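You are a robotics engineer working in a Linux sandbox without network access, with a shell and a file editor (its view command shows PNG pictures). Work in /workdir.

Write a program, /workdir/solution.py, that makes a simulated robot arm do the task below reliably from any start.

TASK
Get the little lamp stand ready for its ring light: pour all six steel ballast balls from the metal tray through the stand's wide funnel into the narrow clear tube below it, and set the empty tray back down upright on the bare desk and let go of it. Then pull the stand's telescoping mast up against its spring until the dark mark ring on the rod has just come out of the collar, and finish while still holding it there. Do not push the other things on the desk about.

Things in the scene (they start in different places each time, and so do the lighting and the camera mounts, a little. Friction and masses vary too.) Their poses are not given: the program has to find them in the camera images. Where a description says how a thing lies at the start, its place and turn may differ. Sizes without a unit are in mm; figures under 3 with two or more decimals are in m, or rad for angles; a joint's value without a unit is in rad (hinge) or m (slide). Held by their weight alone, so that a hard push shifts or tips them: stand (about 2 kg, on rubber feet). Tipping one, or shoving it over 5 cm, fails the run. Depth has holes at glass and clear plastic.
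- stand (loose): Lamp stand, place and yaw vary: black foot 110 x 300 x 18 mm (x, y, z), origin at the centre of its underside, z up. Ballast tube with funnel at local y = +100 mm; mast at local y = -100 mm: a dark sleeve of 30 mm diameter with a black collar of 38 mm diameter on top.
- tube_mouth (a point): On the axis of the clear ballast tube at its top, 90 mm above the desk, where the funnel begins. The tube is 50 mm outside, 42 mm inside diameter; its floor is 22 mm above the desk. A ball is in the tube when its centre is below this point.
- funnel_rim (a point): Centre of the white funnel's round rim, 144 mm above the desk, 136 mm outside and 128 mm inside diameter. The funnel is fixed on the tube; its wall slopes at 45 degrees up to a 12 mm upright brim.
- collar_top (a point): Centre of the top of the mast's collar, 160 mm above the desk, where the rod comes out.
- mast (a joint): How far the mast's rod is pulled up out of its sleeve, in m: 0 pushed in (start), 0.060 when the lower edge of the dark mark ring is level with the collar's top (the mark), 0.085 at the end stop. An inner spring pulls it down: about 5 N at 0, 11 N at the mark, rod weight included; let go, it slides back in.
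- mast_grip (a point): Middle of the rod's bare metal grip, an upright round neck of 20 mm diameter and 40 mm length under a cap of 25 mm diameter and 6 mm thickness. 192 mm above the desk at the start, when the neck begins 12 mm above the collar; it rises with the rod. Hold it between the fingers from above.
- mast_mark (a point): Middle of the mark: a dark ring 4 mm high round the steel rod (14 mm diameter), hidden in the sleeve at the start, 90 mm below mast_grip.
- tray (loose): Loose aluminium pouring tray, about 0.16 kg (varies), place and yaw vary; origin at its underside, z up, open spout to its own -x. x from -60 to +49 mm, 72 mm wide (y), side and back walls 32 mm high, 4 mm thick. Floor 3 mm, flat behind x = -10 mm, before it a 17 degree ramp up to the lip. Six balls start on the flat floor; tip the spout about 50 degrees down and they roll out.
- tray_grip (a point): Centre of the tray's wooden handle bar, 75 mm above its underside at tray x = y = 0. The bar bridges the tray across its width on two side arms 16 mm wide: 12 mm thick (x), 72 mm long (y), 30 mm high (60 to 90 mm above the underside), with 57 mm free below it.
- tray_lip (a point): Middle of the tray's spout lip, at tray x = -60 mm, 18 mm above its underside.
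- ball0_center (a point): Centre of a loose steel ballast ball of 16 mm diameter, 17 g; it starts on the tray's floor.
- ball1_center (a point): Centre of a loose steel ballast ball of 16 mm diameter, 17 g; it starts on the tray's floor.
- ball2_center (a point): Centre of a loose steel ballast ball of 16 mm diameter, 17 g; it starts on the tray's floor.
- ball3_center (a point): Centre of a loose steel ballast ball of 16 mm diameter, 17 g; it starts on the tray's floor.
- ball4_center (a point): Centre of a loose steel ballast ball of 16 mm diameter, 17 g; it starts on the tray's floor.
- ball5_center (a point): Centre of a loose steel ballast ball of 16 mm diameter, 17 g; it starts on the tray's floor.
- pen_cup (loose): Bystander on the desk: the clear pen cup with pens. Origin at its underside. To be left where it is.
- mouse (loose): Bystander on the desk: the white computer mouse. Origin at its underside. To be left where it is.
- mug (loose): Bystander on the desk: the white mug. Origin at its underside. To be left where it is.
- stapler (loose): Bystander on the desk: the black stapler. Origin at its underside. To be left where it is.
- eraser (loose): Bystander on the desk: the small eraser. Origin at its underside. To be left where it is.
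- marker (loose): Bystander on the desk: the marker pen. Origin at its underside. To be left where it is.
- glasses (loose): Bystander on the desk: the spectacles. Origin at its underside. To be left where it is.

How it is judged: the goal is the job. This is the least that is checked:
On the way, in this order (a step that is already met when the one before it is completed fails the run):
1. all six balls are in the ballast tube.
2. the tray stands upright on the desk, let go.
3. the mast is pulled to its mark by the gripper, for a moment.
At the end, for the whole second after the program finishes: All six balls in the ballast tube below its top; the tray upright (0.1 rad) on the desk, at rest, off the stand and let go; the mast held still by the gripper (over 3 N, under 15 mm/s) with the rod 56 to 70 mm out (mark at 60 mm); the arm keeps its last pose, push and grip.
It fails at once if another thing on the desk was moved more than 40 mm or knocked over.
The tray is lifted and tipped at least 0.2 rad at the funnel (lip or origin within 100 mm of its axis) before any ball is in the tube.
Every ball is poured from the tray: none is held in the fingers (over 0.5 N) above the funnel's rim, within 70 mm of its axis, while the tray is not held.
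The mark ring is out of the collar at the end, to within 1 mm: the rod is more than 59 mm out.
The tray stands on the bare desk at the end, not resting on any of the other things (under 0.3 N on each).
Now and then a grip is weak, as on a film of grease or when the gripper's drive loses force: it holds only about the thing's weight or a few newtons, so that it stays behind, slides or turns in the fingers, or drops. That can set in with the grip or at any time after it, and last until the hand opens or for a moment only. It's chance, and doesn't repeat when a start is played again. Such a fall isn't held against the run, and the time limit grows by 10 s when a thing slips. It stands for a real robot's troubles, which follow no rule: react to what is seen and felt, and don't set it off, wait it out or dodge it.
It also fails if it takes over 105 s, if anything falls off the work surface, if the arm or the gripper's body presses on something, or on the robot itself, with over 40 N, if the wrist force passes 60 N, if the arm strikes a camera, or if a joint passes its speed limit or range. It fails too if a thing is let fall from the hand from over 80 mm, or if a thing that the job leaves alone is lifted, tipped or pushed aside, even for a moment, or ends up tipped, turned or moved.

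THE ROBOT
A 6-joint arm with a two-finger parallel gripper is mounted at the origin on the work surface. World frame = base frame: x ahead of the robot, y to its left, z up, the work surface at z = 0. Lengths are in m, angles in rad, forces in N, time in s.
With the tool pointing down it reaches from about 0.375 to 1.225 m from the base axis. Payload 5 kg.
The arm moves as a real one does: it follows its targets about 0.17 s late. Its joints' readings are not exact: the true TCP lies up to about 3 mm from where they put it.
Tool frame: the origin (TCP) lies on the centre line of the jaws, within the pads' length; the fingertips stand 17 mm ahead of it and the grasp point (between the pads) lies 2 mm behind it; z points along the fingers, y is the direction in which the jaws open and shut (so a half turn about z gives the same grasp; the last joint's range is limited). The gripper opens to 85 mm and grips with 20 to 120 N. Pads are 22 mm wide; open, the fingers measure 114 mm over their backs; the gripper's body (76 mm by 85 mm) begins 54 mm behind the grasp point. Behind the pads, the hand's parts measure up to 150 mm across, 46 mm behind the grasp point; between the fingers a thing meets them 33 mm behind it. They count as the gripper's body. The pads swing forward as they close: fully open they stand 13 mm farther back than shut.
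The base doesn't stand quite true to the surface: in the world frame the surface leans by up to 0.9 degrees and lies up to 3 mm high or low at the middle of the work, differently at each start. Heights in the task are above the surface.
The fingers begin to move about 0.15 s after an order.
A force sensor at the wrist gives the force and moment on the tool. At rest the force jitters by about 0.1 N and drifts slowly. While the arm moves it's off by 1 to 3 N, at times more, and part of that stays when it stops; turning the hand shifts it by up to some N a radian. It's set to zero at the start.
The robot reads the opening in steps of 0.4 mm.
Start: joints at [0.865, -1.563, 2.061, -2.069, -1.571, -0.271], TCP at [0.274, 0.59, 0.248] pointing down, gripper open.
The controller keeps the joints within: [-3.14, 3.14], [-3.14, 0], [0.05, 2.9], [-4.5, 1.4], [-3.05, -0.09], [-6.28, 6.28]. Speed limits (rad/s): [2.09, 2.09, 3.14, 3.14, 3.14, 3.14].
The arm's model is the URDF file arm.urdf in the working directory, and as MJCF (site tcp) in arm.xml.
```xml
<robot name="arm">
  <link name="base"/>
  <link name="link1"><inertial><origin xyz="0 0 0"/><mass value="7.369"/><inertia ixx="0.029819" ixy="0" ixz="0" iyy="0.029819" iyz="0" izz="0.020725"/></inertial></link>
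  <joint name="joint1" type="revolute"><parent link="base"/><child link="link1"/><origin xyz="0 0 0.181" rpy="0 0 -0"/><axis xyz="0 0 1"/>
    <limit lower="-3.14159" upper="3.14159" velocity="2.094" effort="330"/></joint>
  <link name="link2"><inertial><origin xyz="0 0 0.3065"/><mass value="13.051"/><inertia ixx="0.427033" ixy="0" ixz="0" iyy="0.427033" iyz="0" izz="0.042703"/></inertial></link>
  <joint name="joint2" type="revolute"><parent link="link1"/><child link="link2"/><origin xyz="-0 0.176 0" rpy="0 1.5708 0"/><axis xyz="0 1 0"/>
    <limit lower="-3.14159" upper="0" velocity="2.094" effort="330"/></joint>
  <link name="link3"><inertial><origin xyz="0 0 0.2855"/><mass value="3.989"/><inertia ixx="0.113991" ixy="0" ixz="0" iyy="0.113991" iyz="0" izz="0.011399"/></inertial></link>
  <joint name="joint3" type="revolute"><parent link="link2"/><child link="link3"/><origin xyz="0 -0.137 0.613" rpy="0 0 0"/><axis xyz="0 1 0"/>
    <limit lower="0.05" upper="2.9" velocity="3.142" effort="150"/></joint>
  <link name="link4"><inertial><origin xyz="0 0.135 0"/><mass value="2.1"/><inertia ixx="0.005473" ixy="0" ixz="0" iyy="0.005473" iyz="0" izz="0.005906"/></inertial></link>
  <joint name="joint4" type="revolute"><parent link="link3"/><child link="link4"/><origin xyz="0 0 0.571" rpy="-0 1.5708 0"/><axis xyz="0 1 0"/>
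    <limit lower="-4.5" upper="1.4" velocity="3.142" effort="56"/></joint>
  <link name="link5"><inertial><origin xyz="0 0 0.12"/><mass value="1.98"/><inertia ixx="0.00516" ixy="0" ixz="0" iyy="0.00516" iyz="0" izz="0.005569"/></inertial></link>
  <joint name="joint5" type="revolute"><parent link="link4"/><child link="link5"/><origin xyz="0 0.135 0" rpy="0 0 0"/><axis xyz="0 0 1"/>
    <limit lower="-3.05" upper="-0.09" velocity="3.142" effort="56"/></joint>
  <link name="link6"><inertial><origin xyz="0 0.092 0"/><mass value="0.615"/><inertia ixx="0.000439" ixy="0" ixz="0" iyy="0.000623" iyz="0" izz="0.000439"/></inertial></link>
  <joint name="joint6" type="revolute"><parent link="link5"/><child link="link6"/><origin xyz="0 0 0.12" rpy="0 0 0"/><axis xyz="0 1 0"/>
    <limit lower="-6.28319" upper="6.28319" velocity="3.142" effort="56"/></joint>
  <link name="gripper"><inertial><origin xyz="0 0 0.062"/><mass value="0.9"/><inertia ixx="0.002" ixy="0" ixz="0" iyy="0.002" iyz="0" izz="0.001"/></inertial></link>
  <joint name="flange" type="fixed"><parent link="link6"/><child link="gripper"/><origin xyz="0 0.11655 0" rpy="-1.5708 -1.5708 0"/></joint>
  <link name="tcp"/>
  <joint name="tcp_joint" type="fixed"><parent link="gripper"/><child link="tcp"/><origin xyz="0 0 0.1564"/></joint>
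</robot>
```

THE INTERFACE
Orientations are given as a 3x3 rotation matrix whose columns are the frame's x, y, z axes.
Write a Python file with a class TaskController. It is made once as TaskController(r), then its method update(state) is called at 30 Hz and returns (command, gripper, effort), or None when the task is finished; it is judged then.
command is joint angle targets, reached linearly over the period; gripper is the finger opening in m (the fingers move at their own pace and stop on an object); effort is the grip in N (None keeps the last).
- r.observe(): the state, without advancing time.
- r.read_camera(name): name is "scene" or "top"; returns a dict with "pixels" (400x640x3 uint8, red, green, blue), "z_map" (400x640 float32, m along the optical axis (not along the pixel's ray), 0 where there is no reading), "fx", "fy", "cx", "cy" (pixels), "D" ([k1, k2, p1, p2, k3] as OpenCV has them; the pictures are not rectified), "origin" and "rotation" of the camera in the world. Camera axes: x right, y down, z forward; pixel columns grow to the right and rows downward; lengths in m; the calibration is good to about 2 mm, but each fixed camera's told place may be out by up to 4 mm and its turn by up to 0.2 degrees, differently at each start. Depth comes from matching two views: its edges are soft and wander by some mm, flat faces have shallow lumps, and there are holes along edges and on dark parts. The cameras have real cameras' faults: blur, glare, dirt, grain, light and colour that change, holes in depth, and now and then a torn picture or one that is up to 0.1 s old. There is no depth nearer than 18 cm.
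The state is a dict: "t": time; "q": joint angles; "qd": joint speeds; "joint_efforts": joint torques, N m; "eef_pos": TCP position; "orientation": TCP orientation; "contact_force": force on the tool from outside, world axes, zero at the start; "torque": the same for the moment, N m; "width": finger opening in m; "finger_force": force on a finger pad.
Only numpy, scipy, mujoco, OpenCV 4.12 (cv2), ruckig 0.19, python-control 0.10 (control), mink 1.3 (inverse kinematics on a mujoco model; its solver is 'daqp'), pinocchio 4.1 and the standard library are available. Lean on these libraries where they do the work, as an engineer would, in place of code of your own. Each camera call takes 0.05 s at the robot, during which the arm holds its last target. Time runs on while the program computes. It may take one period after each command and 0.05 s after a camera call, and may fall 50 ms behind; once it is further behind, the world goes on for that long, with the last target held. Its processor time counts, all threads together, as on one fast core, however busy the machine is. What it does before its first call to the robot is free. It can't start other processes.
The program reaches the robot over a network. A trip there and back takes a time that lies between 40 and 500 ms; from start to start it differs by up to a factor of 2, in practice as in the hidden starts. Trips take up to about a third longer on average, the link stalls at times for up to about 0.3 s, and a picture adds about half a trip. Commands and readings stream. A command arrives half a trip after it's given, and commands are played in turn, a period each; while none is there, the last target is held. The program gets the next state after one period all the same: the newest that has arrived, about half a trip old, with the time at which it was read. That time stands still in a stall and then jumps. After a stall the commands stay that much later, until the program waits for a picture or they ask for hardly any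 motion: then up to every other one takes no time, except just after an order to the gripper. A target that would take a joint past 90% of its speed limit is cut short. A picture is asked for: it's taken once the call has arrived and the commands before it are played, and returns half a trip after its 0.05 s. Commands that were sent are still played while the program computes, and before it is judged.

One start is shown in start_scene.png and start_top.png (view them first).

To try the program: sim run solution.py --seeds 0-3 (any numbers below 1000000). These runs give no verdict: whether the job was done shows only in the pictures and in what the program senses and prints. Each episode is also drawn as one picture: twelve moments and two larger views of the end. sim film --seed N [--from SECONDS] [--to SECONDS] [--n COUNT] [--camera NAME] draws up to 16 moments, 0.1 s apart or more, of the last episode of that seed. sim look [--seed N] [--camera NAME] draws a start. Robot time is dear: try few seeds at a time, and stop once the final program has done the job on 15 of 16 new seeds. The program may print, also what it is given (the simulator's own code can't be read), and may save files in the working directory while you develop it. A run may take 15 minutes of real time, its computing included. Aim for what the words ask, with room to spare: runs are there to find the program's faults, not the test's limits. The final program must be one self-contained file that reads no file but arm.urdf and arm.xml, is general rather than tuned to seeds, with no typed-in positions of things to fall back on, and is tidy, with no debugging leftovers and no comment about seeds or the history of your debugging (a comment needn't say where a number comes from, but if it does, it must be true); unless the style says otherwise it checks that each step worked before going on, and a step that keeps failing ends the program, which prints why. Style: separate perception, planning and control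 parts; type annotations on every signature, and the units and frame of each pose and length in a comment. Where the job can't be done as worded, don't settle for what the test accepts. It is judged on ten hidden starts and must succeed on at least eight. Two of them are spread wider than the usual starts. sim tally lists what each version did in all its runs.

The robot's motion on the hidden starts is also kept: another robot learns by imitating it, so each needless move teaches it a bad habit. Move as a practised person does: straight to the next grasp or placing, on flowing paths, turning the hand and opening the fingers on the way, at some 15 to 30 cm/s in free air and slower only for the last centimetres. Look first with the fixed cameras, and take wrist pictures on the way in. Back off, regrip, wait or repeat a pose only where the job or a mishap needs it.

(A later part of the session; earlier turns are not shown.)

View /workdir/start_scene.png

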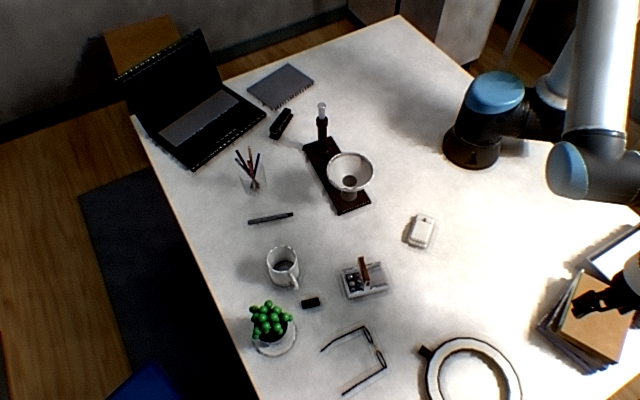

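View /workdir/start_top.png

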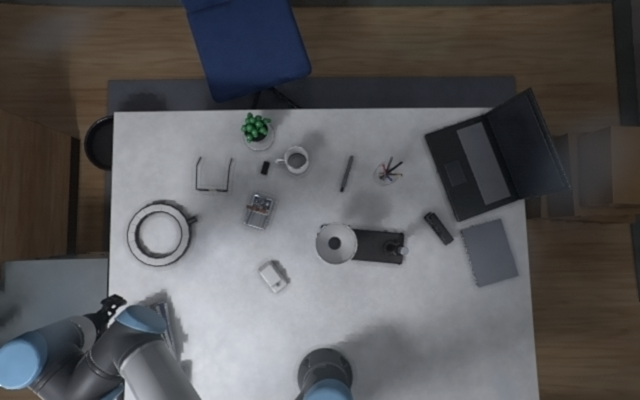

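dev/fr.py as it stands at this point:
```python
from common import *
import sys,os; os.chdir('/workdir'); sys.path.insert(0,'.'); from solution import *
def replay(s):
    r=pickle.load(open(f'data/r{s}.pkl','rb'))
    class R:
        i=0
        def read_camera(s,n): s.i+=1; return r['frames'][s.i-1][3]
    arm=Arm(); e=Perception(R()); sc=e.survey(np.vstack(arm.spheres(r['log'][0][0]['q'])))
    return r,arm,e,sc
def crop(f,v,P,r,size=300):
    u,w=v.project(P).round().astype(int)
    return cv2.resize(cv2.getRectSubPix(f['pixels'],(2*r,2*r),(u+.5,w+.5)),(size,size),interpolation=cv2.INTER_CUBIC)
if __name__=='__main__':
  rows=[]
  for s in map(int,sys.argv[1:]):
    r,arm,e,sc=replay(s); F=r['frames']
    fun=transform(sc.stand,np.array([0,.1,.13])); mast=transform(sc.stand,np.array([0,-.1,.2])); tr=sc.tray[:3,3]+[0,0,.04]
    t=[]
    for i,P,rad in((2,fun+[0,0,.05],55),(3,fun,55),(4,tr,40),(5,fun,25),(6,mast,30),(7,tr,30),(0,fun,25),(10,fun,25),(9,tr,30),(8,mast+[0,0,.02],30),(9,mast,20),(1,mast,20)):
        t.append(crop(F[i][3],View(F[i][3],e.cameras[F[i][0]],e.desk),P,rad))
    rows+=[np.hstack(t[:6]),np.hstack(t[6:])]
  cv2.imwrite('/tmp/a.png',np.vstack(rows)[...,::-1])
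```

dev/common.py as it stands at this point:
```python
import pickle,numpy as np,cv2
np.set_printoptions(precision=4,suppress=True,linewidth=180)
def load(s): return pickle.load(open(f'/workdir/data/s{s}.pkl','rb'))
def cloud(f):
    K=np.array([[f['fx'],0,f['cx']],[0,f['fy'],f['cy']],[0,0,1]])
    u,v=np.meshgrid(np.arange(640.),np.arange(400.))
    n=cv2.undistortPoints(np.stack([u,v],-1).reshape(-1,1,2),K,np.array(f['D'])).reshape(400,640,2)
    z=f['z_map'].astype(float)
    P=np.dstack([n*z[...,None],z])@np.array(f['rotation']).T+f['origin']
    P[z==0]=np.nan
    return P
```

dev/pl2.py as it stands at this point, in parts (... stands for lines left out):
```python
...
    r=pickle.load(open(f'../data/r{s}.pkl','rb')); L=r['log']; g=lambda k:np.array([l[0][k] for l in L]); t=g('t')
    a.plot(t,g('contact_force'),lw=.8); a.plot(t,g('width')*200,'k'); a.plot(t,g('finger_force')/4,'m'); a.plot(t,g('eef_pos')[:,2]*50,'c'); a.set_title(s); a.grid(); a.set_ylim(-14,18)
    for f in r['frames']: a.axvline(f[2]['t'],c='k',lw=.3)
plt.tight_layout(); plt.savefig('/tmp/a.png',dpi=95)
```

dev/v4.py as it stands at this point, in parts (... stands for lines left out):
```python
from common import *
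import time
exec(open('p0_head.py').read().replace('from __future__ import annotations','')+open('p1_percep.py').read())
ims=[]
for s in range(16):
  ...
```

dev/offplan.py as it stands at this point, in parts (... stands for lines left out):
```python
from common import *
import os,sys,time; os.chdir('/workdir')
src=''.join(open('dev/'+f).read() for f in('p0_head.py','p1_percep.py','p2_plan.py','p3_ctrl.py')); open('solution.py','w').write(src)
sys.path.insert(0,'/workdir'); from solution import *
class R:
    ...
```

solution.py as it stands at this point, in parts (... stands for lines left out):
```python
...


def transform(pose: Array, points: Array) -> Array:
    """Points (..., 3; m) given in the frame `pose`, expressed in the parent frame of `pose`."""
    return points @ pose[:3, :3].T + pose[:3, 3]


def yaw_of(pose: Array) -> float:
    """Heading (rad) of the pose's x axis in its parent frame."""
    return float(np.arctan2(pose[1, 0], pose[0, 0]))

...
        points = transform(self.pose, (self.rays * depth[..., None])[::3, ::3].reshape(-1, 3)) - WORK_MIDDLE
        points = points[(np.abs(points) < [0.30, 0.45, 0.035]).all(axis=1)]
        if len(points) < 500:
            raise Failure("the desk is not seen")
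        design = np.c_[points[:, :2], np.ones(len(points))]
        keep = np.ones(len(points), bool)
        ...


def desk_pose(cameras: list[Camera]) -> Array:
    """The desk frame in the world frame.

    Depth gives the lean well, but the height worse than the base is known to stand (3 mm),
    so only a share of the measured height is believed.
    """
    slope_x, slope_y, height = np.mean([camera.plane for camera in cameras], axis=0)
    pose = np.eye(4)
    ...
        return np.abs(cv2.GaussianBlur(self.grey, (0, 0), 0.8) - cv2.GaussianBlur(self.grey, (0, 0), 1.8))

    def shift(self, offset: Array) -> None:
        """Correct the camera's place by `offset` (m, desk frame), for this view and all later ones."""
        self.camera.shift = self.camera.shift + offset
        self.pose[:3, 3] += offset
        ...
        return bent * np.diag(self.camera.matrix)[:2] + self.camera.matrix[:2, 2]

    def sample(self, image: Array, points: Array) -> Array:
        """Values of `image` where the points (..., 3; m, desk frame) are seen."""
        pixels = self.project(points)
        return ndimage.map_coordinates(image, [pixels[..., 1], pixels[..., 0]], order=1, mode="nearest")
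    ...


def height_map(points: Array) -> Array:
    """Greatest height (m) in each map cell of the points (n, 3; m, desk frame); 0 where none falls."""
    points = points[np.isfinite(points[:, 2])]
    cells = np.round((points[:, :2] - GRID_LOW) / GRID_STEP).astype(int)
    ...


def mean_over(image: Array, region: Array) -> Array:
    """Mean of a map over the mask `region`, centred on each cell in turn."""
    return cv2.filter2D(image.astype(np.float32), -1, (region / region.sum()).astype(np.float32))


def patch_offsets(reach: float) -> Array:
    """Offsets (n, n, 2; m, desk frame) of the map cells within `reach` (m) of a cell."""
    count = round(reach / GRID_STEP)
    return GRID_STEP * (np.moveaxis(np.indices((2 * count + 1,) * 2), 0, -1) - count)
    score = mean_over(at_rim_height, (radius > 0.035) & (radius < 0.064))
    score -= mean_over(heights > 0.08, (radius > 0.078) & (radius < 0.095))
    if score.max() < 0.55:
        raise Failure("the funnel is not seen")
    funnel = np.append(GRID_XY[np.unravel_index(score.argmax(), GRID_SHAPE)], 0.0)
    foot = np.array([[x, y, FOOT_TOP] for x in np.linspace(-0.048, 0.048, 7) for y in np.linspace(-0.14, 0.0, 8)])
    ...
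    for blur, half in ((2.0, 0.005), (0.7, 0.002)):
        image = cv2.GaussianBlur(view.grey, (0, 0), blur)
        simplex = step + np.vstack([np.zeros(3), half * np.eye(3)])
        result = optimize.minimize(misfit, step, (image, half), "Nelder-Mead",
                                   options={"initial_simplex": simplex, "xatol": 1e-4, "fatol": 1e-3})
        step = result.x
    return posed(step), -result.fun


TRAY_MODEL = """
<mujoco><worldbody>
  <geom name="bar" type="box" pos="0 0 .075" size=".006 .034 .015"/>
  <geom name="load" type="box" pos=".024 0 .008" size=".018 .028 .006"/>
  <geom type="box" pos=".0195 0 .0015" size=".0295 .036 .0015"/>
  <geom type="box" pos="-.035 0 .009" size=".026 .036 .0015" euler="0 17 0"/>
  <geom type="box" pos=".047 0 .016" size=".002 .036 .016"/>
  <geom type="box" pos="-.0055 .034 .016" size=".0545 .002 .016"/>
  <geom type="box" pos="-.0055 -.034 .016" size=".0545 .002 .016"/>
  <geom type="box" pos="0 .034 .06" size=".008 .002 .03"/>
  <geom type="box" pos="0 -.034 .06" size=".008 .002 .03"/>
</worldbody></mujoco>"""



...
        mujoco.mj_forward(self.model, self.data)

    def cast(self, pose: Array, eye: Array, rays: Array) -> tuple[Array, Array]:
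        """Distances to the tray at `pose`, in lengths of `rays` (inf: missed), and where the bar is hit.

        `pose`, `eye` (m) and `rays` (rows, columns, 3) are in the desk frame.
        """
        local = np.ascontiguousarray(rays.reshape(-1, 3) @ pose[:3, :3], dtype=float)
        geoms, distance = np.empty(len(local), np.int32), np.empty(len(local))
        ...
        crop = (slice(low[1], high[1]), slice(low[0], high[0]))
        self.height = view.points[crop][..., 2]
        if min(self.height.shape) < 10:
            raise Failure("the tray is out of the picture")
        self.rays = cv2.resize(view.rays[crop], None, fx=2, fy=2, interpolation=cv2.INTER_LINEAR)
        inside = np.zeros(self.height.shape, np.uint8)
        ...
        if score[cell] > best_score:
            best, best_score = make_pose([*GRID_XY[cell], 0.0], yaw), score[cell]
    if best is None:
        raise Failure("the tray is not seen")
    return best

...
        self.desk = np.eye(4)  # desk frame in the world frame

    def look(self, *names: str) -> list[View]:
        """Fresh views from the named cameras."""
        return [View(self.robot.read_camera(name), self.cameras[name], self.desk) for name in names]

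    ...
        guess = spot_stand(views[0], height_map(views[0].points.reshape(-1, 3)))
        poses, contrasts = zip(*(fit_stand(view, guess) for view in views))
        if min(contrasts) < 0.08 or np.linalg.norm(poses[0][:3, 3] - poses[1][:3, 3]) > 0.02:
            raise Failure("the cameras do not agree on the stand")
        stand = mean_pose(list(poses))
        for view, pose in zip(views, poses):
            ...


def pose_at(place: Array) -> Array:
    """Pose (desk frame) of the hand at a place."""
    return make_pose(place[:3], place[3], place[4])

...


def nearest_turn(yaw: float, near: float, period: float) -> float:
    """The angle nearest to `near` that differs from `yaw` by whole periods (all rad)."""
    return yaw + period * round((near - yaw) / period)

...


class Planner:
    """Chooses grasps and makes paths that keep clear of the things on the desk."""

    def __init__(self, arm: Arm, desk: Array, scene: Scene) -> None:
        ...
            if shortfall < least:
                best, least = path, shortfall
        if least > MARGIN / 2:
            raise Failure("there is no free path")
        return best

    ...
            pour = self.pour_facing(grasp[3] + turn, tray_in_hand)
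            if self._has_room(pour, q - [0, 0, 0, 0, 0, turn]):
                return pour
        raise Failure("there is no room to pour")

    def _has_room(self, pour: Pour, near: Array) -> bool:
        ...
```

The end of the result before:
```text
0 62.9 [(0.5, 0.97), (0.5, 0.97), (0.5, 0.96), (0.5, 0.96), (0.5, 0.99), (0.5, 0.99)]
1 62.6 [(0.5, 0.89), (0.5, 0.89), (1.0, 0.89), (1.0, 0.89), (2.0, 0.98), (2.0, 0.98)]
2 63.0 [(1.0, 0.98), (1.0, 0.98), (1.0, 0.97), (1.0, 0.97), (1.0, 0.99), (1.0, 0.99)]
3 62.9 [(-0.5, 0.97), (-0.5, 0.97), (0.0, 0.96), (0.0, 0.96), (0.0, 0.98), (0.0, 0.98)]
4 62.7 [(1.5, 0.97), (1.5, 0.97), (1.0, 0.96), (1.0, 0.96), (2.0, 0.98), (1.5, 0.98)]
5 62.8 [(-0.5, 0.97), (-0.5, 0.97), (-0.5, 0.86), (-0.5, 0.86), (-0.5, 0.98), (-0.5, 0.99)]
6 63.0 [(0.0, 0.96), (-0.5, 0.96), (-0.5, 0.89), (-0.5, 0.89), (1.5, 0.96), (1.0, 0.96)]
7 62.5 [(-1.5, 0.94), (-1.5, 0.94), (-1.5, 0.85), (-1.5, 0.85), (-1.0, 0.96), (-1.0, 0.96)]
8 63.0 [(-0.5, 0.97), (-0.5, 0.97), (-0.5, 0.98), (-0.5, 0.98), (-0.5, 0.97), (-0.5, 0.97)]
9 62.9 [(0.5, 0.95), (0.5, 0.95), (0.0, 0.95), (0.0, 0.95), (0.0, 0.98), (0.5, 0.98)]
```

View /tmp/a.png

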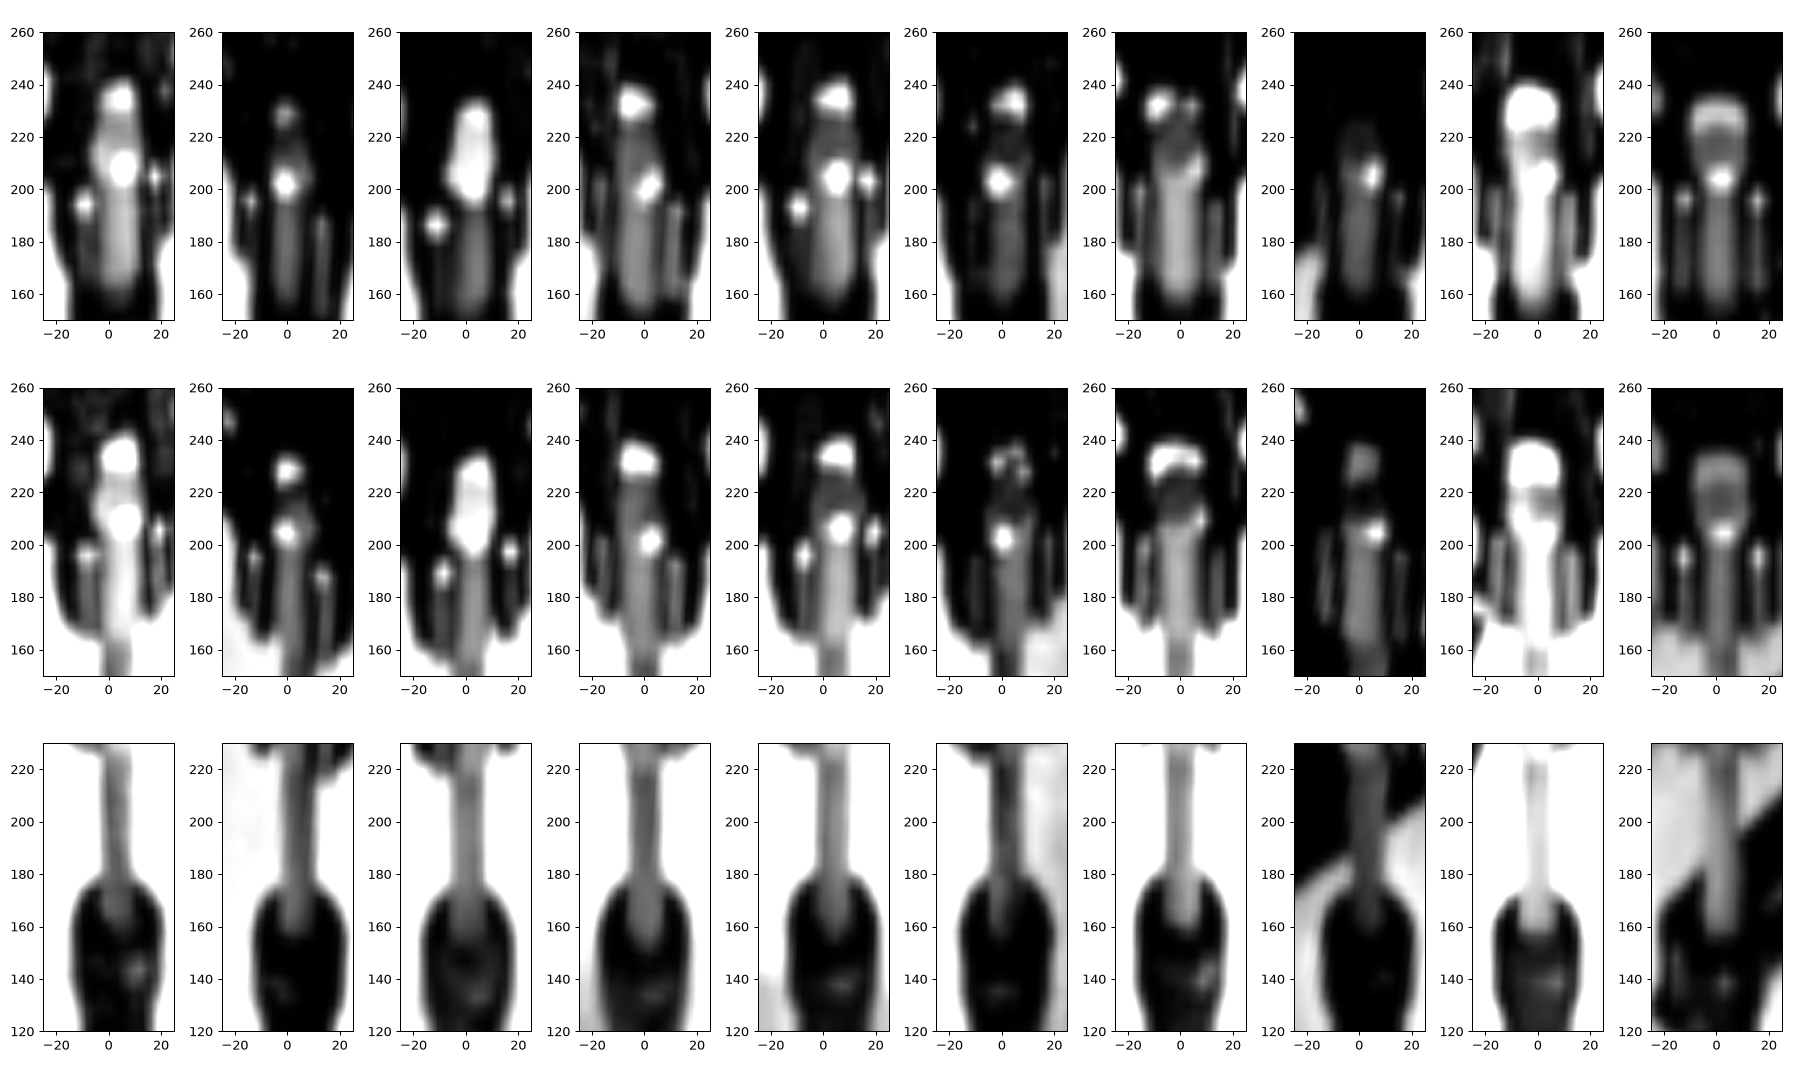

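```bash
cd /workdir/dev; cat > v9.py <<'E'
from fr import *
import matplotlib; matplotlib.use('Agg'); import matplotlib.pyplot as plt
fig,ax=plt.subplots(4,4,figsize=(20,15)); ax=ax.ravel()
def spots(v):
    g=np.log(v.grey+.15)
    return cv2.GaussianBlur(g,(0,0),3.5)-cv2.GaussianBlur(g,(0,0),1.5)
k=0
for s in range(14):
    r,arm,e,sc=replay(s); F=r['frames']; L=r['log']
    V=[View(F[i][3],e.cameras[F[i][0]],e.desk) for i in range(len(F))]
    now=[V[7],V[6]] if s<10 else V[-2:]
    fun=lambda x,y,z:transform(sc.stand,np.dstack([x,y+.1,z]))
    x,y=np.meshgrid(*[np.linspace(-.011,.011,9)]*2)
    tube=[(v.sample(v.speckle,fun(x,y,0*x+.085)).mean(),np.nanmedian(v.sample(v.points[...,2],fun(x,y,0*x+.085)))) for v in(V[0],now[0])]
    print(s,'tex',ball_texture(V[:2],sc.tray,e.renderer),ball_texture(now,sc.tray,e.renderer),'tube',np.ravel(tube))
    if s in(0,4,6,9,5,10,11,12):
        for i in(0,1):
            d=now[i].flatten(spots(now[i])-np.maximum(spots(V[i]),0),.008); h=now[i].flatten(np.nan_to_num(now[i].points[...,2],nan=.1),.008)
            ax[k].imshow(np.where(cv2.dilate(h,np.ones((5,5)))<.025,d,np.nan)[:160,50:230],vmin=0,vmax=.25); ax[k].set_title(s);k+=1
plt.tight_layout();plt.savefig('/tmp/a.png',dpi=90)
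E
python v9.py
```

View /tmp/a.png

```text
0 tex [0.0675 0.1233] [0.0484 0.0489] tube [0.0183 0.0175 0.0284 0.0363]
1 tex [0.0647 0.0971] [0.0348 0.0266] tube [0.0463 0.0249 0.0606 0.0401]
2 tex [0.0756 0.0747] [0.0396 0.0196] tube [0.0579 0.0179 0.0809 0.0341]
3 tex [0.0632 0.1006] [0.0569 0.0566] tube [0.0555 0.0211 0.1028 0.0307]
4 tex [0.0399    nan] [0.0331    nan] tube [0.0504 0.021  0.1064 0.0419]
5 tex [0.0521 0.0607] [0.0174 0.1174] tube [0.0503 0.0175 0.0994 0.04  ]
6 tex [0.0567 0.0794] [0.0233 0.0207] tube [0.0437 0.018  0.1074 0.0413]
7 tex [0.0506 0.082 ] [0.0319 0.0415] tube [0.0614 0.019  0.0861 0.0414]
8 tex [0.0502 0.0919] [0.0317 0.0192] tube [0.0499 0.0193 0.0653 0.0381]
9 tex [0.0706 0.0933] [0.0248 0.0603] tube [0.0518 0.0181 0.0897 0.0347]
10 tex [0.0835 0.0979] [0.0068 0.0164] tube [0.0655 0.0187 0.0579 0.0174]
11 tex [0.0349 0.1132] [0.0006 0.0039] tube [0.0367 0.0205 0.002  0.5803]
12 tex [0.0868 0.0978] [0.0015 0.    ] tube [0.055  0.0215 0.0921 0.27  ]
13 tex [0.0578 0.0781] [0.0131 0.    ] tube [0.052  0.0186 0.0187 0.1316]
```

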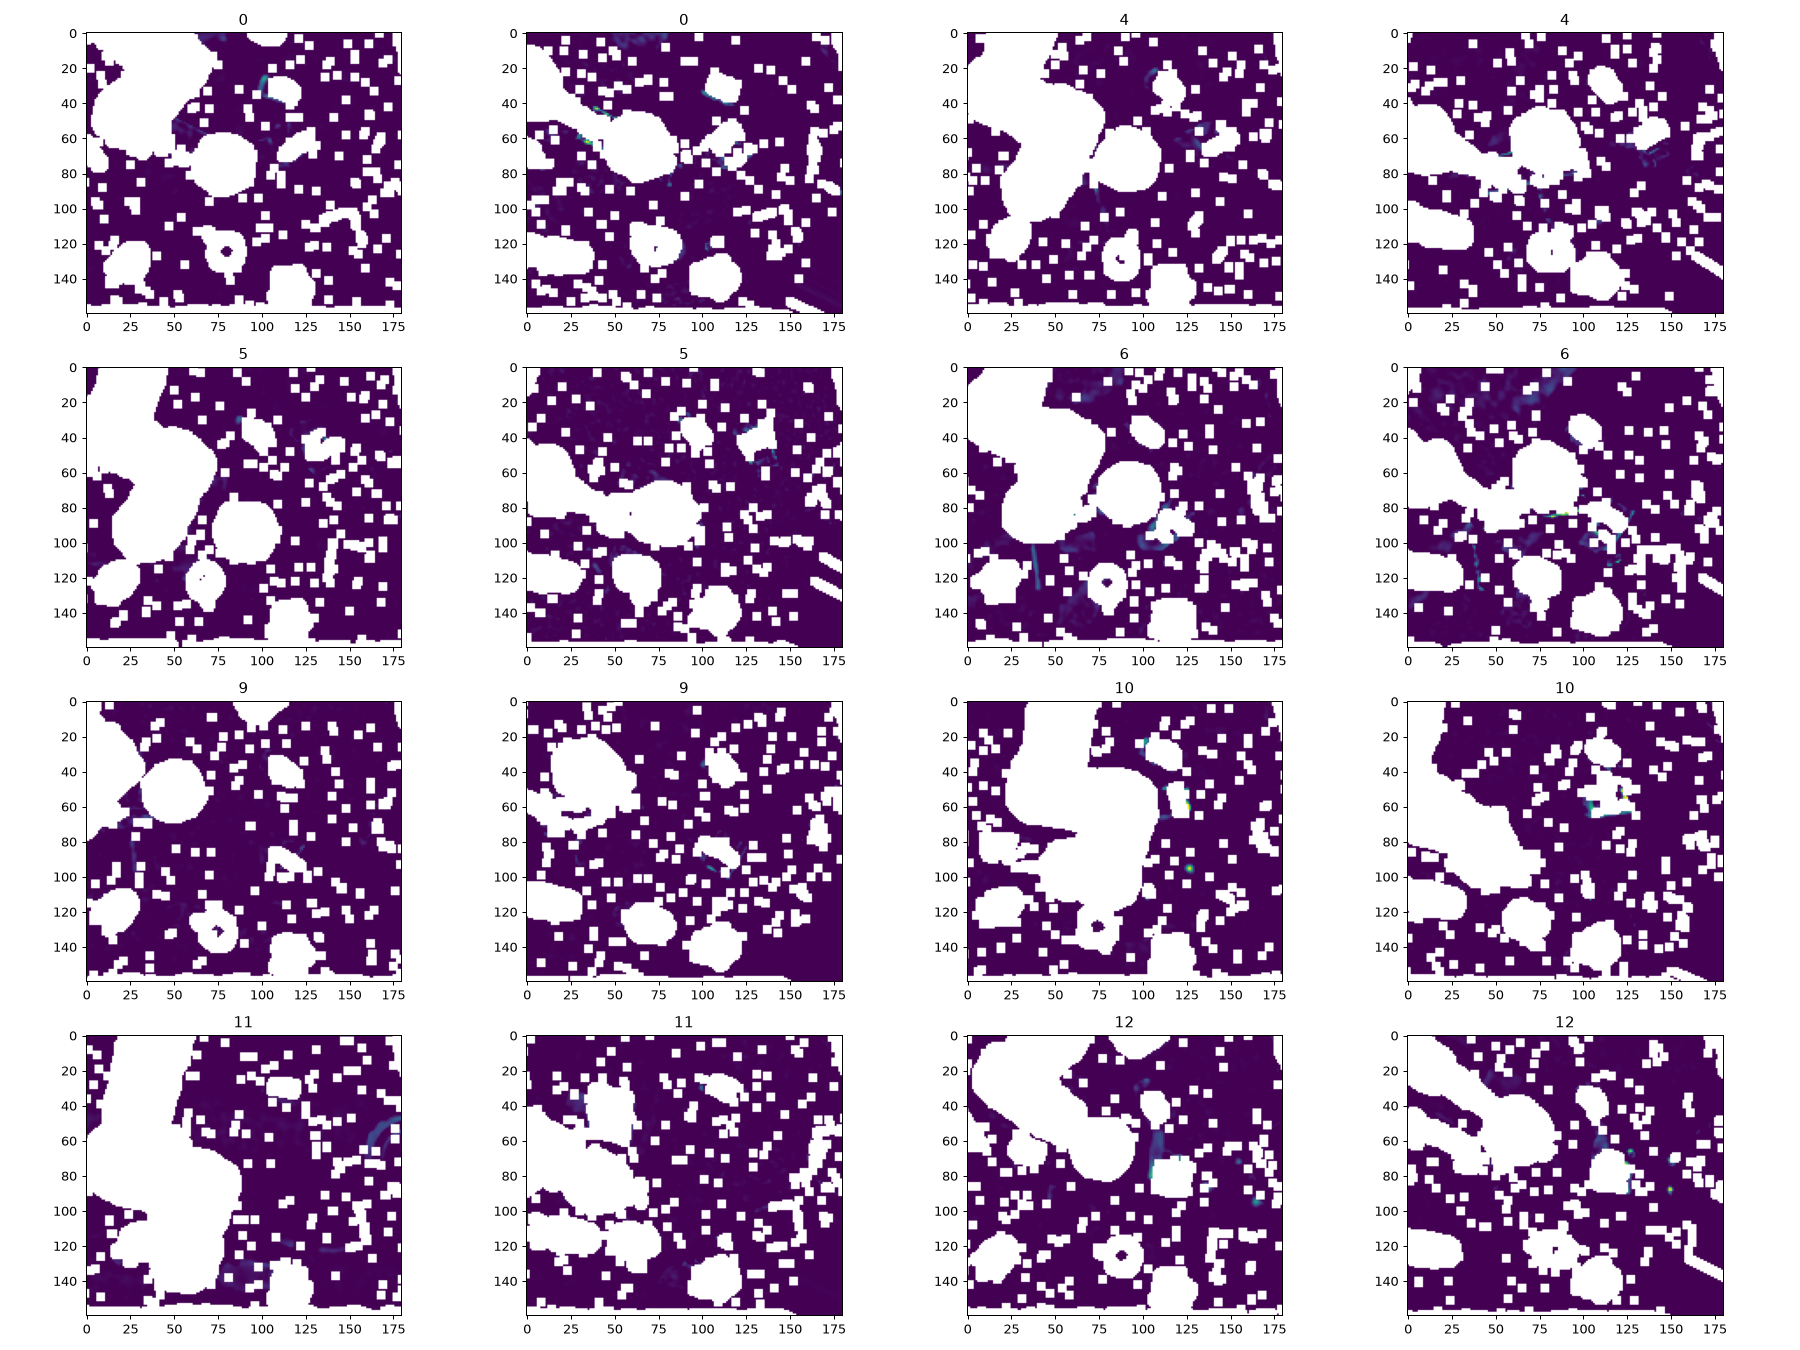

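```bash
cd /workdir/dev; cat > p0_head.py <<'E'
"""Pour the ballast balls into the lamp stand, put the tray back, and pull the mast up to its mark.

Lengths are in m, angles in rad, forces in N, times in s. A pose is a 4x4 homogeneous matrix.
A sphere is a row (x, y, z, radius). Frames:
  world        the robot's base frame.
  desk         the world frame leant and lifted onto the measured desk top (z = 0 on the desk).
  stand, tray  as in the task description.
  hand         origin at the grasp point, x along the jaws' travel, z towards the wrist.
"""
from __future__ import annotations

from dataclasses import dataclass
from typing import Any, Callable, Generator, Optional

import cv2
import mink
import mujoco
import numpy as np
import ruckig
from scipy import ndimage, optimize
from scipy.spatial import cKDTree
from scipy.spatial.transform import Rotation

Array = np.ndarray
cv2.setNumThreads(1)

# The stand: m, stand frame.
FOOT_HALF, FOOT_TOP = np.array([0.055, 0.150]), 0.018
FUNNEL_Y, MAST_Y = 0.100, -0.100
MOUTH_Z, MOUTH_RADIUS = 0.090, 0.021
RIM_Z, RIM_RADIUS = 0.144, 0.068
SLEEVE_RADIUS = 0.015
COLLAR_Z, COLLAR_RADIUS = 0.160, 0.019
NECK_WIDTH = 0.020
CAP_Z, CAP_RADIUS = 0.218, 0.0125
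MARK_TRAVEL = 0.060

# The tray: m, tray frame.
LIP_X, TRAY_WALL = -0.060, 0.032
BAR_WIDTH, BAR_Z, BAR_TOP = 0.012, 0.075, 0.090


class Failure(Exception):
    """The job cannot go on; the message says why."""


class Mishap(Failure):
    """A step went wrong and is worth another try."""


def make_pose(position: Any, yaw: float = 0.0, tip: float = 0.0, roll: float = 0.0) -> Array:
    """Pose at `position` (m, parent frame): turned about z, tipped so that its -x goes down, rolled about x (rad)."""
    pose = np.eye(4)
    pose[:3, :3] = Rotation.from_euler("ZYX", [yaw, -tip, roll]).as_matrix()
    pose[:3, 3] = position
    return pose


def transform(pose: Array, points: Any) -> Array:
    """Points (..., 3; m) given in the frame `pose`, expressed in the parent frame of `pose`."""
    return np.asarray(points) @ pose[:3, :3].T + pose[:3, 3]


def moved_spheres(pose: Array, spheres: Array) -> Array:
    """Spheres (m) given in the frame `pose`, expressed in the parent frame of `pose`."""
    return np.c_[transform(pose, spheres[:, :3]), spheres[:, 3]]


def yaw_of(pose: Array) -> float:
    """Heading (rad) of the pose's x axis in its parent frame."""
    return float(np.arctan2(pose[1, 0], pose[0, 0]))


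def stands_on_desk(tray: Array) -> bool:
    """Whether a tray seen at this pose (desk frame) stands upright on the desk."""
    return bool(tray[2, 2] > np.cos(0.15) and abs(tray[2, 3]) < 0.008)


E
cat > p1_percep.py <<'E'
# ========================================== Perception ==========================================

WORK_MIDDLE = np.array([0.55, 0.05, 0.0])  # m, world frame: middle of the work area
GRID_LOW = np.array([0.15, -0.60])  # m, desk frame: corner of the maps of the desk
GRID_STEP = 0.005  # m
GRID_SHAPE = (180, 260)  # cells along the desk's x and y
GRID_XY = GRID_LOW + GRID_STEP * np.moveaxis(np.indices(GRID_SHAPE), 0, -1)  # m, desk frame
DEPTH_BLUR, COLOUR_BLUR = 1.4, 1.1  # pixels

TRAY_MODEL = """
<mujoco><worldbody>
  <geom name="bar" type="box" pos="0 0 .075" size=".006 .034 .015"/>
  <geom name="balls" type="box" pos=".024 0 .008" size=".018 .028 .006" group="1"/>
  <geom name="floor" type="box" pos=".0195 0 .0015" size=".0295 .036 .0015"/>
  <geom name="ramp" type="box" pos="-.035 0 .009" size=".026 .036 .0015" euler="0 17 0"/>
  <geom name="back" type="box" pos=".047 0 .016" size=".002 .036 .016"/>
  <geom name="left" type="box" pos="-.0055 .034 .016" size=".0545 .002 .016"/>
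  <geom name="right" type="box" pos="-.0055 -.034 .016" size=".0545 .002 .016"/>
  <geom name="left_arm" type="box" pos="0 .034 .06" size=".008 .002 .03"/>
  <geom name="right_arm" type="box" pos="0 -.034 .06" size=".008 .002 .03"/>
</worldbody></mujoco>"""  # m, tray frame
BALL_BED = np.array([[x, y, 0.013] for x in np.linspace(0.014, 0.040, 10)
                     for y in np.linspace(-0.022, 0.022, 16)])  # m, tray frame: where the balls start


class Camera:
    """A fixed camera: its lens, its place, and how it sees the desk."""

    def __init__(self, frame: dict) -> None:
        self.matrix = np.array([[frame["fx"], 0, frame["cx"]], [0, frame["fy"], frame["cy"]], [0, 0, 1.0]])
        self.distortion = np.array(frame["D"], float)
        self.pose = np.eye(4)  # world frame, as told
        self.pose[:3, :3], self.pose[:3, 3] = frame["rotation"], frame["origin"]
        self.shift = np.zeros(3)  # m, desk frame: correction of the told place
        rows, columns = frame["z_map"].shape
        pixels = np.dstack(np.meshgrid(np.arange(columns), np.arange(rows))).astype(np.float32)
        flat = cv2.undistortPoints(pixels.reshape(-1, 1, 2), self.matrix, self.distortion)
        self.rays = np.dstack([flat.reshape(rows, columns, 2), np.ones((rows, columns), np.float32)])  # camera frame
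        self.plane = self._fit_desk(frame["z_map"])

    def _fit_desk(self, depth: Array) -> Array:
        """The desk in a depth picture (m): its slopes along world x and y, and its height (m) at WORK_MIDDLE."""
        points = transform(self.pose, (self.rays * depth[..., None])[::3, ::3].reshape(-1, 3)) - WORK_MIDDLE
        points = points[(np.abs(points) < [0.30, 0.45, 0.035]).all(axis=1)]
        if len(points) < 500:
            raise Mishap("the desk is not seen")
        design = np.c_[points[:, :2], np.ones(len(points))]
        keep = np.ones(len(points), bool)
        for band in (0.012, 0.008, 0.006, 0.006):
            plane = np.linalg.lstsq(design[keep], points[keep, 2], rcond=None)[0]
            keep = np.abs(points[:, 2] - design @ plane) < band
        return plane


def desk_pose(cameras: list[Camera]) -> Array:
    """The desk frame in the world frame.

    Depth gives the lean well, but the height less well than the base is known to stand (3 mm),
    so only a share of the measured height is believed.
    """
    slope_x, slope_y, height = np.mean([camera.plane for camera in cameras], axis=0)
    pose = np.eye(4)
    pose[:3, :3] = Rotation.from_rotvec([slope_y, -slope_x, 0.0]).as_matrix()
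    pose[:3, 3] = WORK_MIDDLE + [0.0, 0.0, 0.25 * height] - pose[:3, :3] @ WORK_MIDDLE
    return pose


class View:
    """One picture placed in the desk frame, its depth rescaled to put the desk at z = 0."""

    def __init__(self, frame: dict, camera: Camera, desk: Array, robot_body: Array) -> None:
        """`desk` is a pose in the world frame; the spheres `robot_body` (m, world frame) cover the robot."""
        self.camera = camera
        self.pose = np.linalg.inv(desk) @ camera.pose  # the camera in the desk frame
        self.pose[:3, 3] += camera.shift
        self.rays = camera.rays @ self.pose[:3, :3].T.astype(np.float32)  # desk frame
        normal = np.array([-camera.plane[0], -camera.plane[1], 1.0])
        seen_drop = camera.plane[2] - normal @ (camera.pose[:3, 3] - WORK_MIDDLE)
        seen_desk = seen_drop / (camera.rays @ (normal @ camera.pose[:3, :3]).astype(np.float32))
        scale = -self.pose[2, 3] / self.rays[..., 2] / seen_desk
        depth = np.where(frame["z_map"] > 0, frame["z_map"] * scale, np.nan)
        self.points = (self.rays * depth[..., None] + self.pose[:3, 3]).astype(np.float32)  # m, desk frame; nan: hole
        colour = frame["pixels"].astype(np.float32)
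        on_desk = colour[::4, ::4][np.abs(self.points[::4, ::4, 2]) < 0.006]
        unclipped = on_desk[on_desk.max(axis=1) < 250]
        colour /= np.median(unclipped if len(unclipped) > 200 else on_desk, axis=0)
        self.grey = colour.mean(axis=2)  # 1 is about as bright as the desk
        self.red = colour[..., 0] - colour[..., 1]
        self.robot = self._outline(moved_spheres(np.linalg.inv(desk), robot_body))  # pixels that show the robot
        self.backdrop = np.zeros(self.grey.shape, np.float32)  # m above the desk: what is seen without the tray

    def _outline(self, spheres: Array) -> Array:
        """Mask of the pixels covered by spheres (m, desk frame)."""
        mask = np.zeros(self.grey.shape, np.uint8)
        local = transform(np.linalg.inv(self.pose), spheres[:, :3])
        shown = np.hypot(local[:, 0], local[:, 1]) < 1.5 * local[:, 2]
        radii = self.camera.matrix[0, 0] * spheres[shown, 3] * np.linalg.norm(local[shown], axis=1) / local[shown, 2] ** 2
        for centre, radius in zip(self.project(spheres[shown, :3]), radii):
            cv2.circle(mask, (round(centre[0]), round(centre[1])), round(radius) + 1, 1, -1)
        return mask > 0

    def shift(self, offset: Array) -> None:
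        """Correct the camera's place by `offset` (m, desk frame), for this view and all later ones."""
        self.camera.shift = self.camera.shift + offset
        self.pose[:3, 3] += offset
        self.points += offset

    def clear_of_robot(self) -> Array:
        """Mask of the pixels that are well away from the robot."""
        return cv2.dilate(self.robot.astype(np.uint8), np.ones((21, 21), np.uint8)) == 0

    def project(self, points: Array) -> Array:
        """Pixels (column, row) of points (..., 3; m, desk frame)."""
        local = (points - self.pose[:3, 3]) @ self.pose[:3, :3]
        x, y = local[..., 0] / local[..., 2], local[..., 1] / local[..., 2]
        k1, k2, p1, p2, k3 = self.camera.distortion
        r2 = x * x + y * y
        gain = 1 + r2 * (k1 + r2 * (k2 + r2 * k3))
        bent = np.stack([x * gain + 2 * p1 * x * y + p2 * (r2 + 2 * x * x),
                         y * gain + 2 * p2 * x * y + p1 * (r2 + 2 * y * y)], axis=-1)
        return bent * np.diag(self.camera.matrix)[:2] + self.camera.matrix[:2, 2]

    def sample(self, image: Array, points: Array) -> Array:
        """Values of `image` where the points (..., 3; m, desk frame) are seen."""
        pixels = self.project(points)
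        return ndimage.map_coordinates(image, [pixels[..., 1], pixels[..., 0]], order=1, mode="nearest")

    def height_near(self, points: Array) -> float:
        """Median height (m above the desk) seen towards the points (n, 3; m, desk frame); nan if they are hidden."""
        heights = self.sample(self.points[..., 2], points)
        shown = heights < points[:, 2] + 0.03
        return float(np.median(heights[shown])) if shown.mean() > 0.3 else np.nan


def height_map(points: Array) -> Array:
    """Greatest height (m) in each map cell of the points (n, 3; m, desk frame); 0 where none falls."""
    points = points[np.isfinite(points[:, 2])]
    cells = np.round((points[:, :2] - GRID_LOW) / GRID_STEP).astype(int)
    inside = ((cells >= 0) & (cells < GRID_SHAPE)).all(axis=1)
    heights = np.zeros(GRID_SHAPE, np.float32)
    np.maximum.at(heights, tuple(cells[inside].T), points[inside, 2])
    return heights


def mean_over(image: Array, region: Array) -> Array:
    """Mean of a map over the mask `region`, centred on each cell in turn."""
    return cv2.filter2D(image.astype(np.float32), -1, (region / region.sum()).astype(np.float32))


def patch_offsets(reach: float) -> Array:
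    """Offsets (n, n, 2; m, desk frame) of the map cells within `reach` (m) of a cell."""
    count = round(reach / GRID_STEP)
    return GRID_STEP * (np.moveaxis(np.indices((2 * count + 1,) * 2), 0, -1) - count)


def spot_stand(top: View) -> Array:
    """Rough pose (desk frame) of the stand: a funnel-shaped ring with a dark foot that leads to a mast."""
    heights = height_map(top.points.reshape(-1, 3))
    radius = np.linalg.norm(patch_offsets(0.1), axis=-1)
    score = mean_over((heights > 0.095) & (heights < 0.155), (radius > 0.035) & (radius < 0.064))
    score -= mean_over(heights > 0.08, (radius > 0.078) & (radius < 0.095))
    if score.max() < 0.5:
        raise Mishap("the funnel is not seen")
    funnel = [*GRID_XY[np.unravel_index(score.argmax(), GRID_SHAPE)], 0.0]
    foot = np.array([[x, y, FOOT_TOP] for x in np.linspace(-0.048, 0.048, 7) for y in np.linspace(-0.14, 0.0, 8)])
    tall = ndimage.gaussian_filter(np.minimum(heights, CAP_Z), 2.0)

    def likeness(pose: Array) -> float:
        """How tall the mast and how dark the foot are for a stand at `pose` (desk frame)."""
        mast = (transform(pose, [0.0, MAST_Y, 0.0])[:2] - GRID_LOW) / GRID_STEP
        mast_height = ndimage.map_coordinates(tall, mast[:, None], order=1)[0]
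        return mast_height / CAP_Z - 2.0 * top.sample(top.grey, transform(pose, foot)).mean()

    from_funnel = make_pose([0.0, -FUNNEL_Y, 0.0])
    return max((make_pose(funnel, yaw) @ from_funnel for yaw in np.radians(np.arange(0, 360, 2))), key=likeness)


def stand_edges(eye: Array) -> tuple[Array, Array]:
    """Points on the stand's edges that show from `eye`, and the directions to their bright sides (m, stand frame)."""
    points, brighter = [], []
    for axis, count in ((0, 24), (1, 16)):
        for outward in (-np.eye(3)[axis], np.eye(3)[axis]):
            along = np.outer(np.linspace(-0.85, 0.85, count) * FOOT_HALF[1 - axis], np.eye(3)[1 - axis])
            edge = along + outward * FOOT_HALF[axis]
            edge[:, 2] = 0.0 if (eye - edge[0]) @ outward > 0 else FOOT_TOP
            at_rim = edge + (eye - edge) * ((RIM_Z - 0.01 - edge[:, 2:]) / (eye[2] - edge[:, 2:]))
            edge = edge[np.hypot(at_rim[:, 0], at_rim[:, 1] - FUNNEL_Y) > RIM_RADIUS + 0.012]
            points.append(edge)
            brighter.append(np.tile(outward, (len(edge), 1)))
    angle = np.linspace(0, 2 * np.pi, 32, endpoint=False)
    ring = np.c_[np.cos(angle), np.sin(angle), np.zeros_like(angle)]
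    points.append(ring * MOUTH_RADIUS + [0.0, FUNNEL_Y, MOUTH_Z])
    brighter.append(ring)
    to_eye = (eye - [0.0, MAST_Y, 0.0]) * [1, 1, 0]
    if np.linalg.norm(to_eye) < 0.4 * eye[2]:  # from above, the cap shows against the dark foot
        points.append(ring * CAP_RADIUS + [0.0, MAST_Y, CAP_Z])
        brighter.append(-ring)
    else:  # from the side, the sleeve shows against the desk
        across = np.cross([0, 0, 1.0], to_eye / np.linalg.norm(to_eye))
        for side in (-across, across):
            points.append(side * SLEEVE_RADIUS + [[0.0, MAST_Y, z] for z in np.linspace(0.08, 0.135, 12)])
            brighter.append(np.tile(side, (12, 1)))
    return np.vstack(points), np.vstack(brighter)


def fit_stand(view: View, guess: Array) -> tuple[Array, float]:
    """The stand's pose (desk frame) near `guess` that best lays its edges on the picture's, and their contrast."""
    points, brighter = stand_edges(transform(np.linalg.inv(guess), view.pose[:3, 3]))

    def posed(step: Array) -> Array:
        """`guess` shifted by step[:2] and turned so that the funnel moves by step[2] (m, stand frame)."""
        return guess @ make_pose([step[0], step[1], 0.0], step[2] / FUNNEL_Y)

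    def misfit(step: Array, image: Array, half: float) -> float:
        """Minus the mean rise in brightness across the edges, over twice `half` (m)."""
        bright, dark = view.sample(image, transform(posed(step), [points + half * brighter, points - half * brighter]))
        return float(np.mean(dark - bright))

    step = np.zeros(3)
    for blur, half in ((2.0, 0.005), (0.7, 0.002)):
        options = {"initial_simplex": step + np.vstack([np.zeros(3), half * np.eye(3)]), "xatol": 1e-4, "fatol": 1e-3}
        result = optimize.minimize(misfit, step, (cv2.GaussianBlur(view.grey, (0, 0), blur), half),
                                   "Nelder-Mead", options=options)
        step = result.x
    return posed(step), -result.fun


class TrayModel:
    """The tray's shape, for casting rays at it and for matching points to it."""

    def __init__(self) -> None:
        self.model = mujoco.MjModel.from_xml_string(TRAY_MODEL)
        self.data = mujoco.MjData(self.model)
        mujoco.mj_forward(self.model, self.data)
        self.bar = self.model.geom("bar").id
        self.loaded = True  # whether the balls are drawn
        filling = []
        for geom in np.flatnonzero(self.model.geom_group == 0):
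            box = np.stack(np.meshgrid(*[np.linspace(-half, half, 2 + int(half / 0.002))
                                         for half in self.model.geom_size[geom]]), axis=-1).reshape(-1, 3)
            box = box @ self.data.geom_xmat[geom].reshape(3, 3).T + self.data.geom_xpos[geom]
            filling.append(np.c_[box, np.full(len(box), geom == self.bar)])
        self.filling = np.vstack(filling)  # points (m, tray frame) throughout the tray; last column: wooden or not

    def cast(self, pose: Array, eye: Array, rays: Array) -> tuple[Array, Array]:
        """Distances to the tray at `pose`, in lengths of `rays` (inf: missed), and where the bar is hit.

        `pose`, `eye` (m) and `rays` (..., 3) are in the desk frame.
        """
        local = np.ascontiguousarray(rays.reshape(-1, 3) @ pose[:3, :3], dtype=float)
        geoms, distance = np.empty(len(local), np.int32), np.empty(len(local))
        groups = np.array([1, self.loaded, 0, 0, 0, 0], np.uint8)
        mujoco.mj_multiRay(self.model, self.data, (eye - pose[:3, 3]) @ pose[:3, :3], local.ravel(),
                           groups, True, -1, geoms, distance, None, len(local), 10.0)
        distance[geoms < 0] = np.inf
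        return distance.reshape(rays.shape[:-1]), (geoms == self.bar).reshape(rays.shape[:-1])

    def match(self, points: Array, wooden: Array) -> list[Array]:
        """Poses (desk frame), best first, that put the tray on `points` (n, 3; m, desk frame), its bar on the `wooden` ones."""
        weights = [1.0, 1.0, 1.0, 0.02]
        tree = cKDTree(self.filling * weights)
        matches = []
        for turn in Rotation.create_group("I"):
            pose = np.eye(4)
            pose[:3, :3] = turn.as_matrix()
            pose[:3, 3] = points.mean(axis=0) - pose[:3, :3] @ self.filling[:, :3].mean(axis=0)
            for _ in range(20):
                gaps, nearest = tree.query(np.c_[transform(np.linalg.inv(pose), points), wooden] * weights)
                partners = self.filling[nearest, :3]
                turn = Rotation.align_vectors(points - points.mean(axis=0), partners - partners.mean(axis=0))[0]
                pose[:3, :3] = turn.as_matrix()
                pose[:3, 3] = points.mean(axis=0) - pose[:3, :3] @ partners.mean(axis=0)
            matches.append((np.minimum(gaps, 0.015).mean(), pose))
        distinct: list[Array] = []
        for _, pose in sorted(matches, key=lambda match: match[0]):
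            if all(np.abs(pose - other).max() > 0.3 for other in distinct):
                distinct.append(pose)
        return distinct


class TrayWindow:
    """The part of a view round the tray, to be compared with drawings of the tray."""

    def __init__(self, view: View, guesses: list[Array], model: TrayModel) -> None:
        """The window takes in the tray at each of the poses `guesses` (desk frame)."""
        self.model = model
        self.eye = view.pose[:3, 3]  # m, desk frame
        corners = [[x, y, z] for x in (-0.07, 0.07) for y in (-0.046, 0.046) for z in (0.0, TRAY_WALL)]
        corners += [[x, y, BAR_TOP] for x in (-0.02, 0.02) for y in (-0.046, 0.046)]
        pixels = np.vstack([view.project(transform(guess, corners)) for guess in guesses]).round().astype(np.int32)
        inside = cv2.fillConvexPoly(np.zeros(view.grey.shape, np.uint8), cv2.convexHull(pixels), 1)
        left, upper, width, height = cv2.boundingRect(inside)
        if min(width, height) < 10:
            raise Mishap("the tray is out of the picture")
        crop = np.s_[max(upper - 1, 0):upper + height + 1, max(left - 1, 0):left + width + 1]
        self.heights = view.points[crop][..., 2]  # m above the desk
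        self.backdrop = np.fmin(view.backdrop[crop], np.maximum(self.heights, 0.0))
        self.rays = cv2.resize(view.rays[crop], None, fx=2, fy=2, interpolation=cv2.INTER_LINEAR)
        self.inside = (inside[crop] > 0) & ~view.robot[crop]
        self.measured = self.inside & np.isfinite(self.heights)
        self.red = cv2.GaussianBlur(view.red[crop], (0, 0), 0.7)[self.inside]
        self.grey = cv2.GaussianBlur(view.grey[crop], (0, 0), 0.7)[self.inside]

    def _to_pixels(self, drawing: Array) -> Array:
        """A drawing made on the fine rays, averaged down to the window's pixels."""
        return cv2.resize(drawing.astype(np.float32), self.heights.shape[::-1], interpolation=cv2.INTER_AREA)

    def residuals(self, pose: Array) -> Array:
        """Misfit of the tray at `pose` (desk frame) in height and in redness, each in units of its usual error."""
        if self.inside.sum() < 100:
            return np.empty(0)
        distance, bar = self.model.cast(pose, self.eye, self.rays)
        backdrop = self.backdrop.repeat(2, axis=0).repeat(2, axis=1)
        heights = self._to_pixels(np.maximum(self.eye[2] + distance * self.rays[..., 2], backdrop))
        heights = cv2.GaussianBlur(heights, (0, 0), DEPTH_BLUR)
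        bar = cv2.GaussianBlur(self._to_pixels(bar), (0, 0), COLOUR_BLUR)
        design = np.c_[bar[self.inside], self.grey, np.ones_like(self.grey)]  # grey takes up any colour cast
        colour = self.red - design @ np.linalg.lstsq(design, self.red, rcond=None)[0]
        return np.r_[(heights - self.heights)[self.measured] / 0.012, colour / (0.5 * self.red.std() + 1e-3)]


def fit_tray(windows: list[TrayWindow], guess: Array, free: list[int]) -> tuple[Array, float]:
    """The tray's pose (desk frame) near `guess` that fits the windows best, and its mean misfit.

    `free` picks what may change out of x, y, z, yaw, tip and roll, taken about the bar in the tray frame.
    """
    to_bar = make_pose([0.0, 0.0, BAR_Z])

    def posed(steps: Array) -> Array:
        """`guess` changed by steps that each shift the tray by about half a pixel."""
        change = np.zeros(6)
        change[free] = steps * np.array([0.002, 0.002, 0.002, 0.05, 0.05, 0.05])[free]
        return guess @ to_bar @ make_pose(change[:3], *change[3:]) @ np.linalg.inv(to_bar)

    def residuals(steps: Array) -> Array:
        """Misfit in all the windows."""
        return np.concatenate([window.residuals(posed(steps)) for window in windows])

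    def jacobian(steps: Array) -> Array:
        """Central differences over whole steps, as the drawings are made of pixels."""
        return np.array([residuals(steps + half) - residuals(steps - half) for half in 0.5 * np.eye(len(free))]).T

    if not any(window.inside.sum() >= 100 for window in windows):
        return guess, np.inf
    result = optimize.least_squares(residuals, np.zeros(len(free)), jacobian, loss="soft_l1", method="dogbox",
                                    x_scale=4.0, ftol=3e-3, max_nfev=2 * len(free))
    return posed(result.x), result.cost / len(result.fun)


def spot_tray(views: list[View], heights: Array) -> Array:
    """Rough pose (desk frame), up to a half turn, of the tray on the desk: a red ridge in the map `heights` (m)."""
    bar_level = np.dstack([GRID_XY, np.full(GRID_SHAPE, BAR_Z + 0.005)])
    redness = sum(view.sample(view.red, bar_level) for view in views)
    redness -= cv2.blur(redness, (13, 13))
    raised = np.clip((heights - 0.03) / 0.035, 0.0, 1.0)
    too_high = heights > BAR_TOP + 0.015
    offsets = patch_offsets(0.06)
    best, best_score = None, 0.03
    for yaw in np.radians(np.arange(0, 180, 15)):
        x, y = np.abs(offsets @ [np.cos(yaw), np.sin(yaw)]), np.abs(offsets @ [-np.sin(yaw), np.cos(yaw)])
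        bar = (x < 0.006) & (y < 0.033)
        body = (x > 0.022) & (x < 0.05) & (y < 0.036)
        ridge = mean_over(raised - 2.0 * too_high, bar) - mean_over(raised, body)
        score = np.maximum(ridge, 0.0) * mean_over(redness, bar)
        cell = np.unravel_index(score.argmax(), GRID_SHAPE)
        if score[cell] > best_score:
            best, best_score = make_pose([*GRID_XY[cell], 0.0], yaw), score[cell]
    if best is None:
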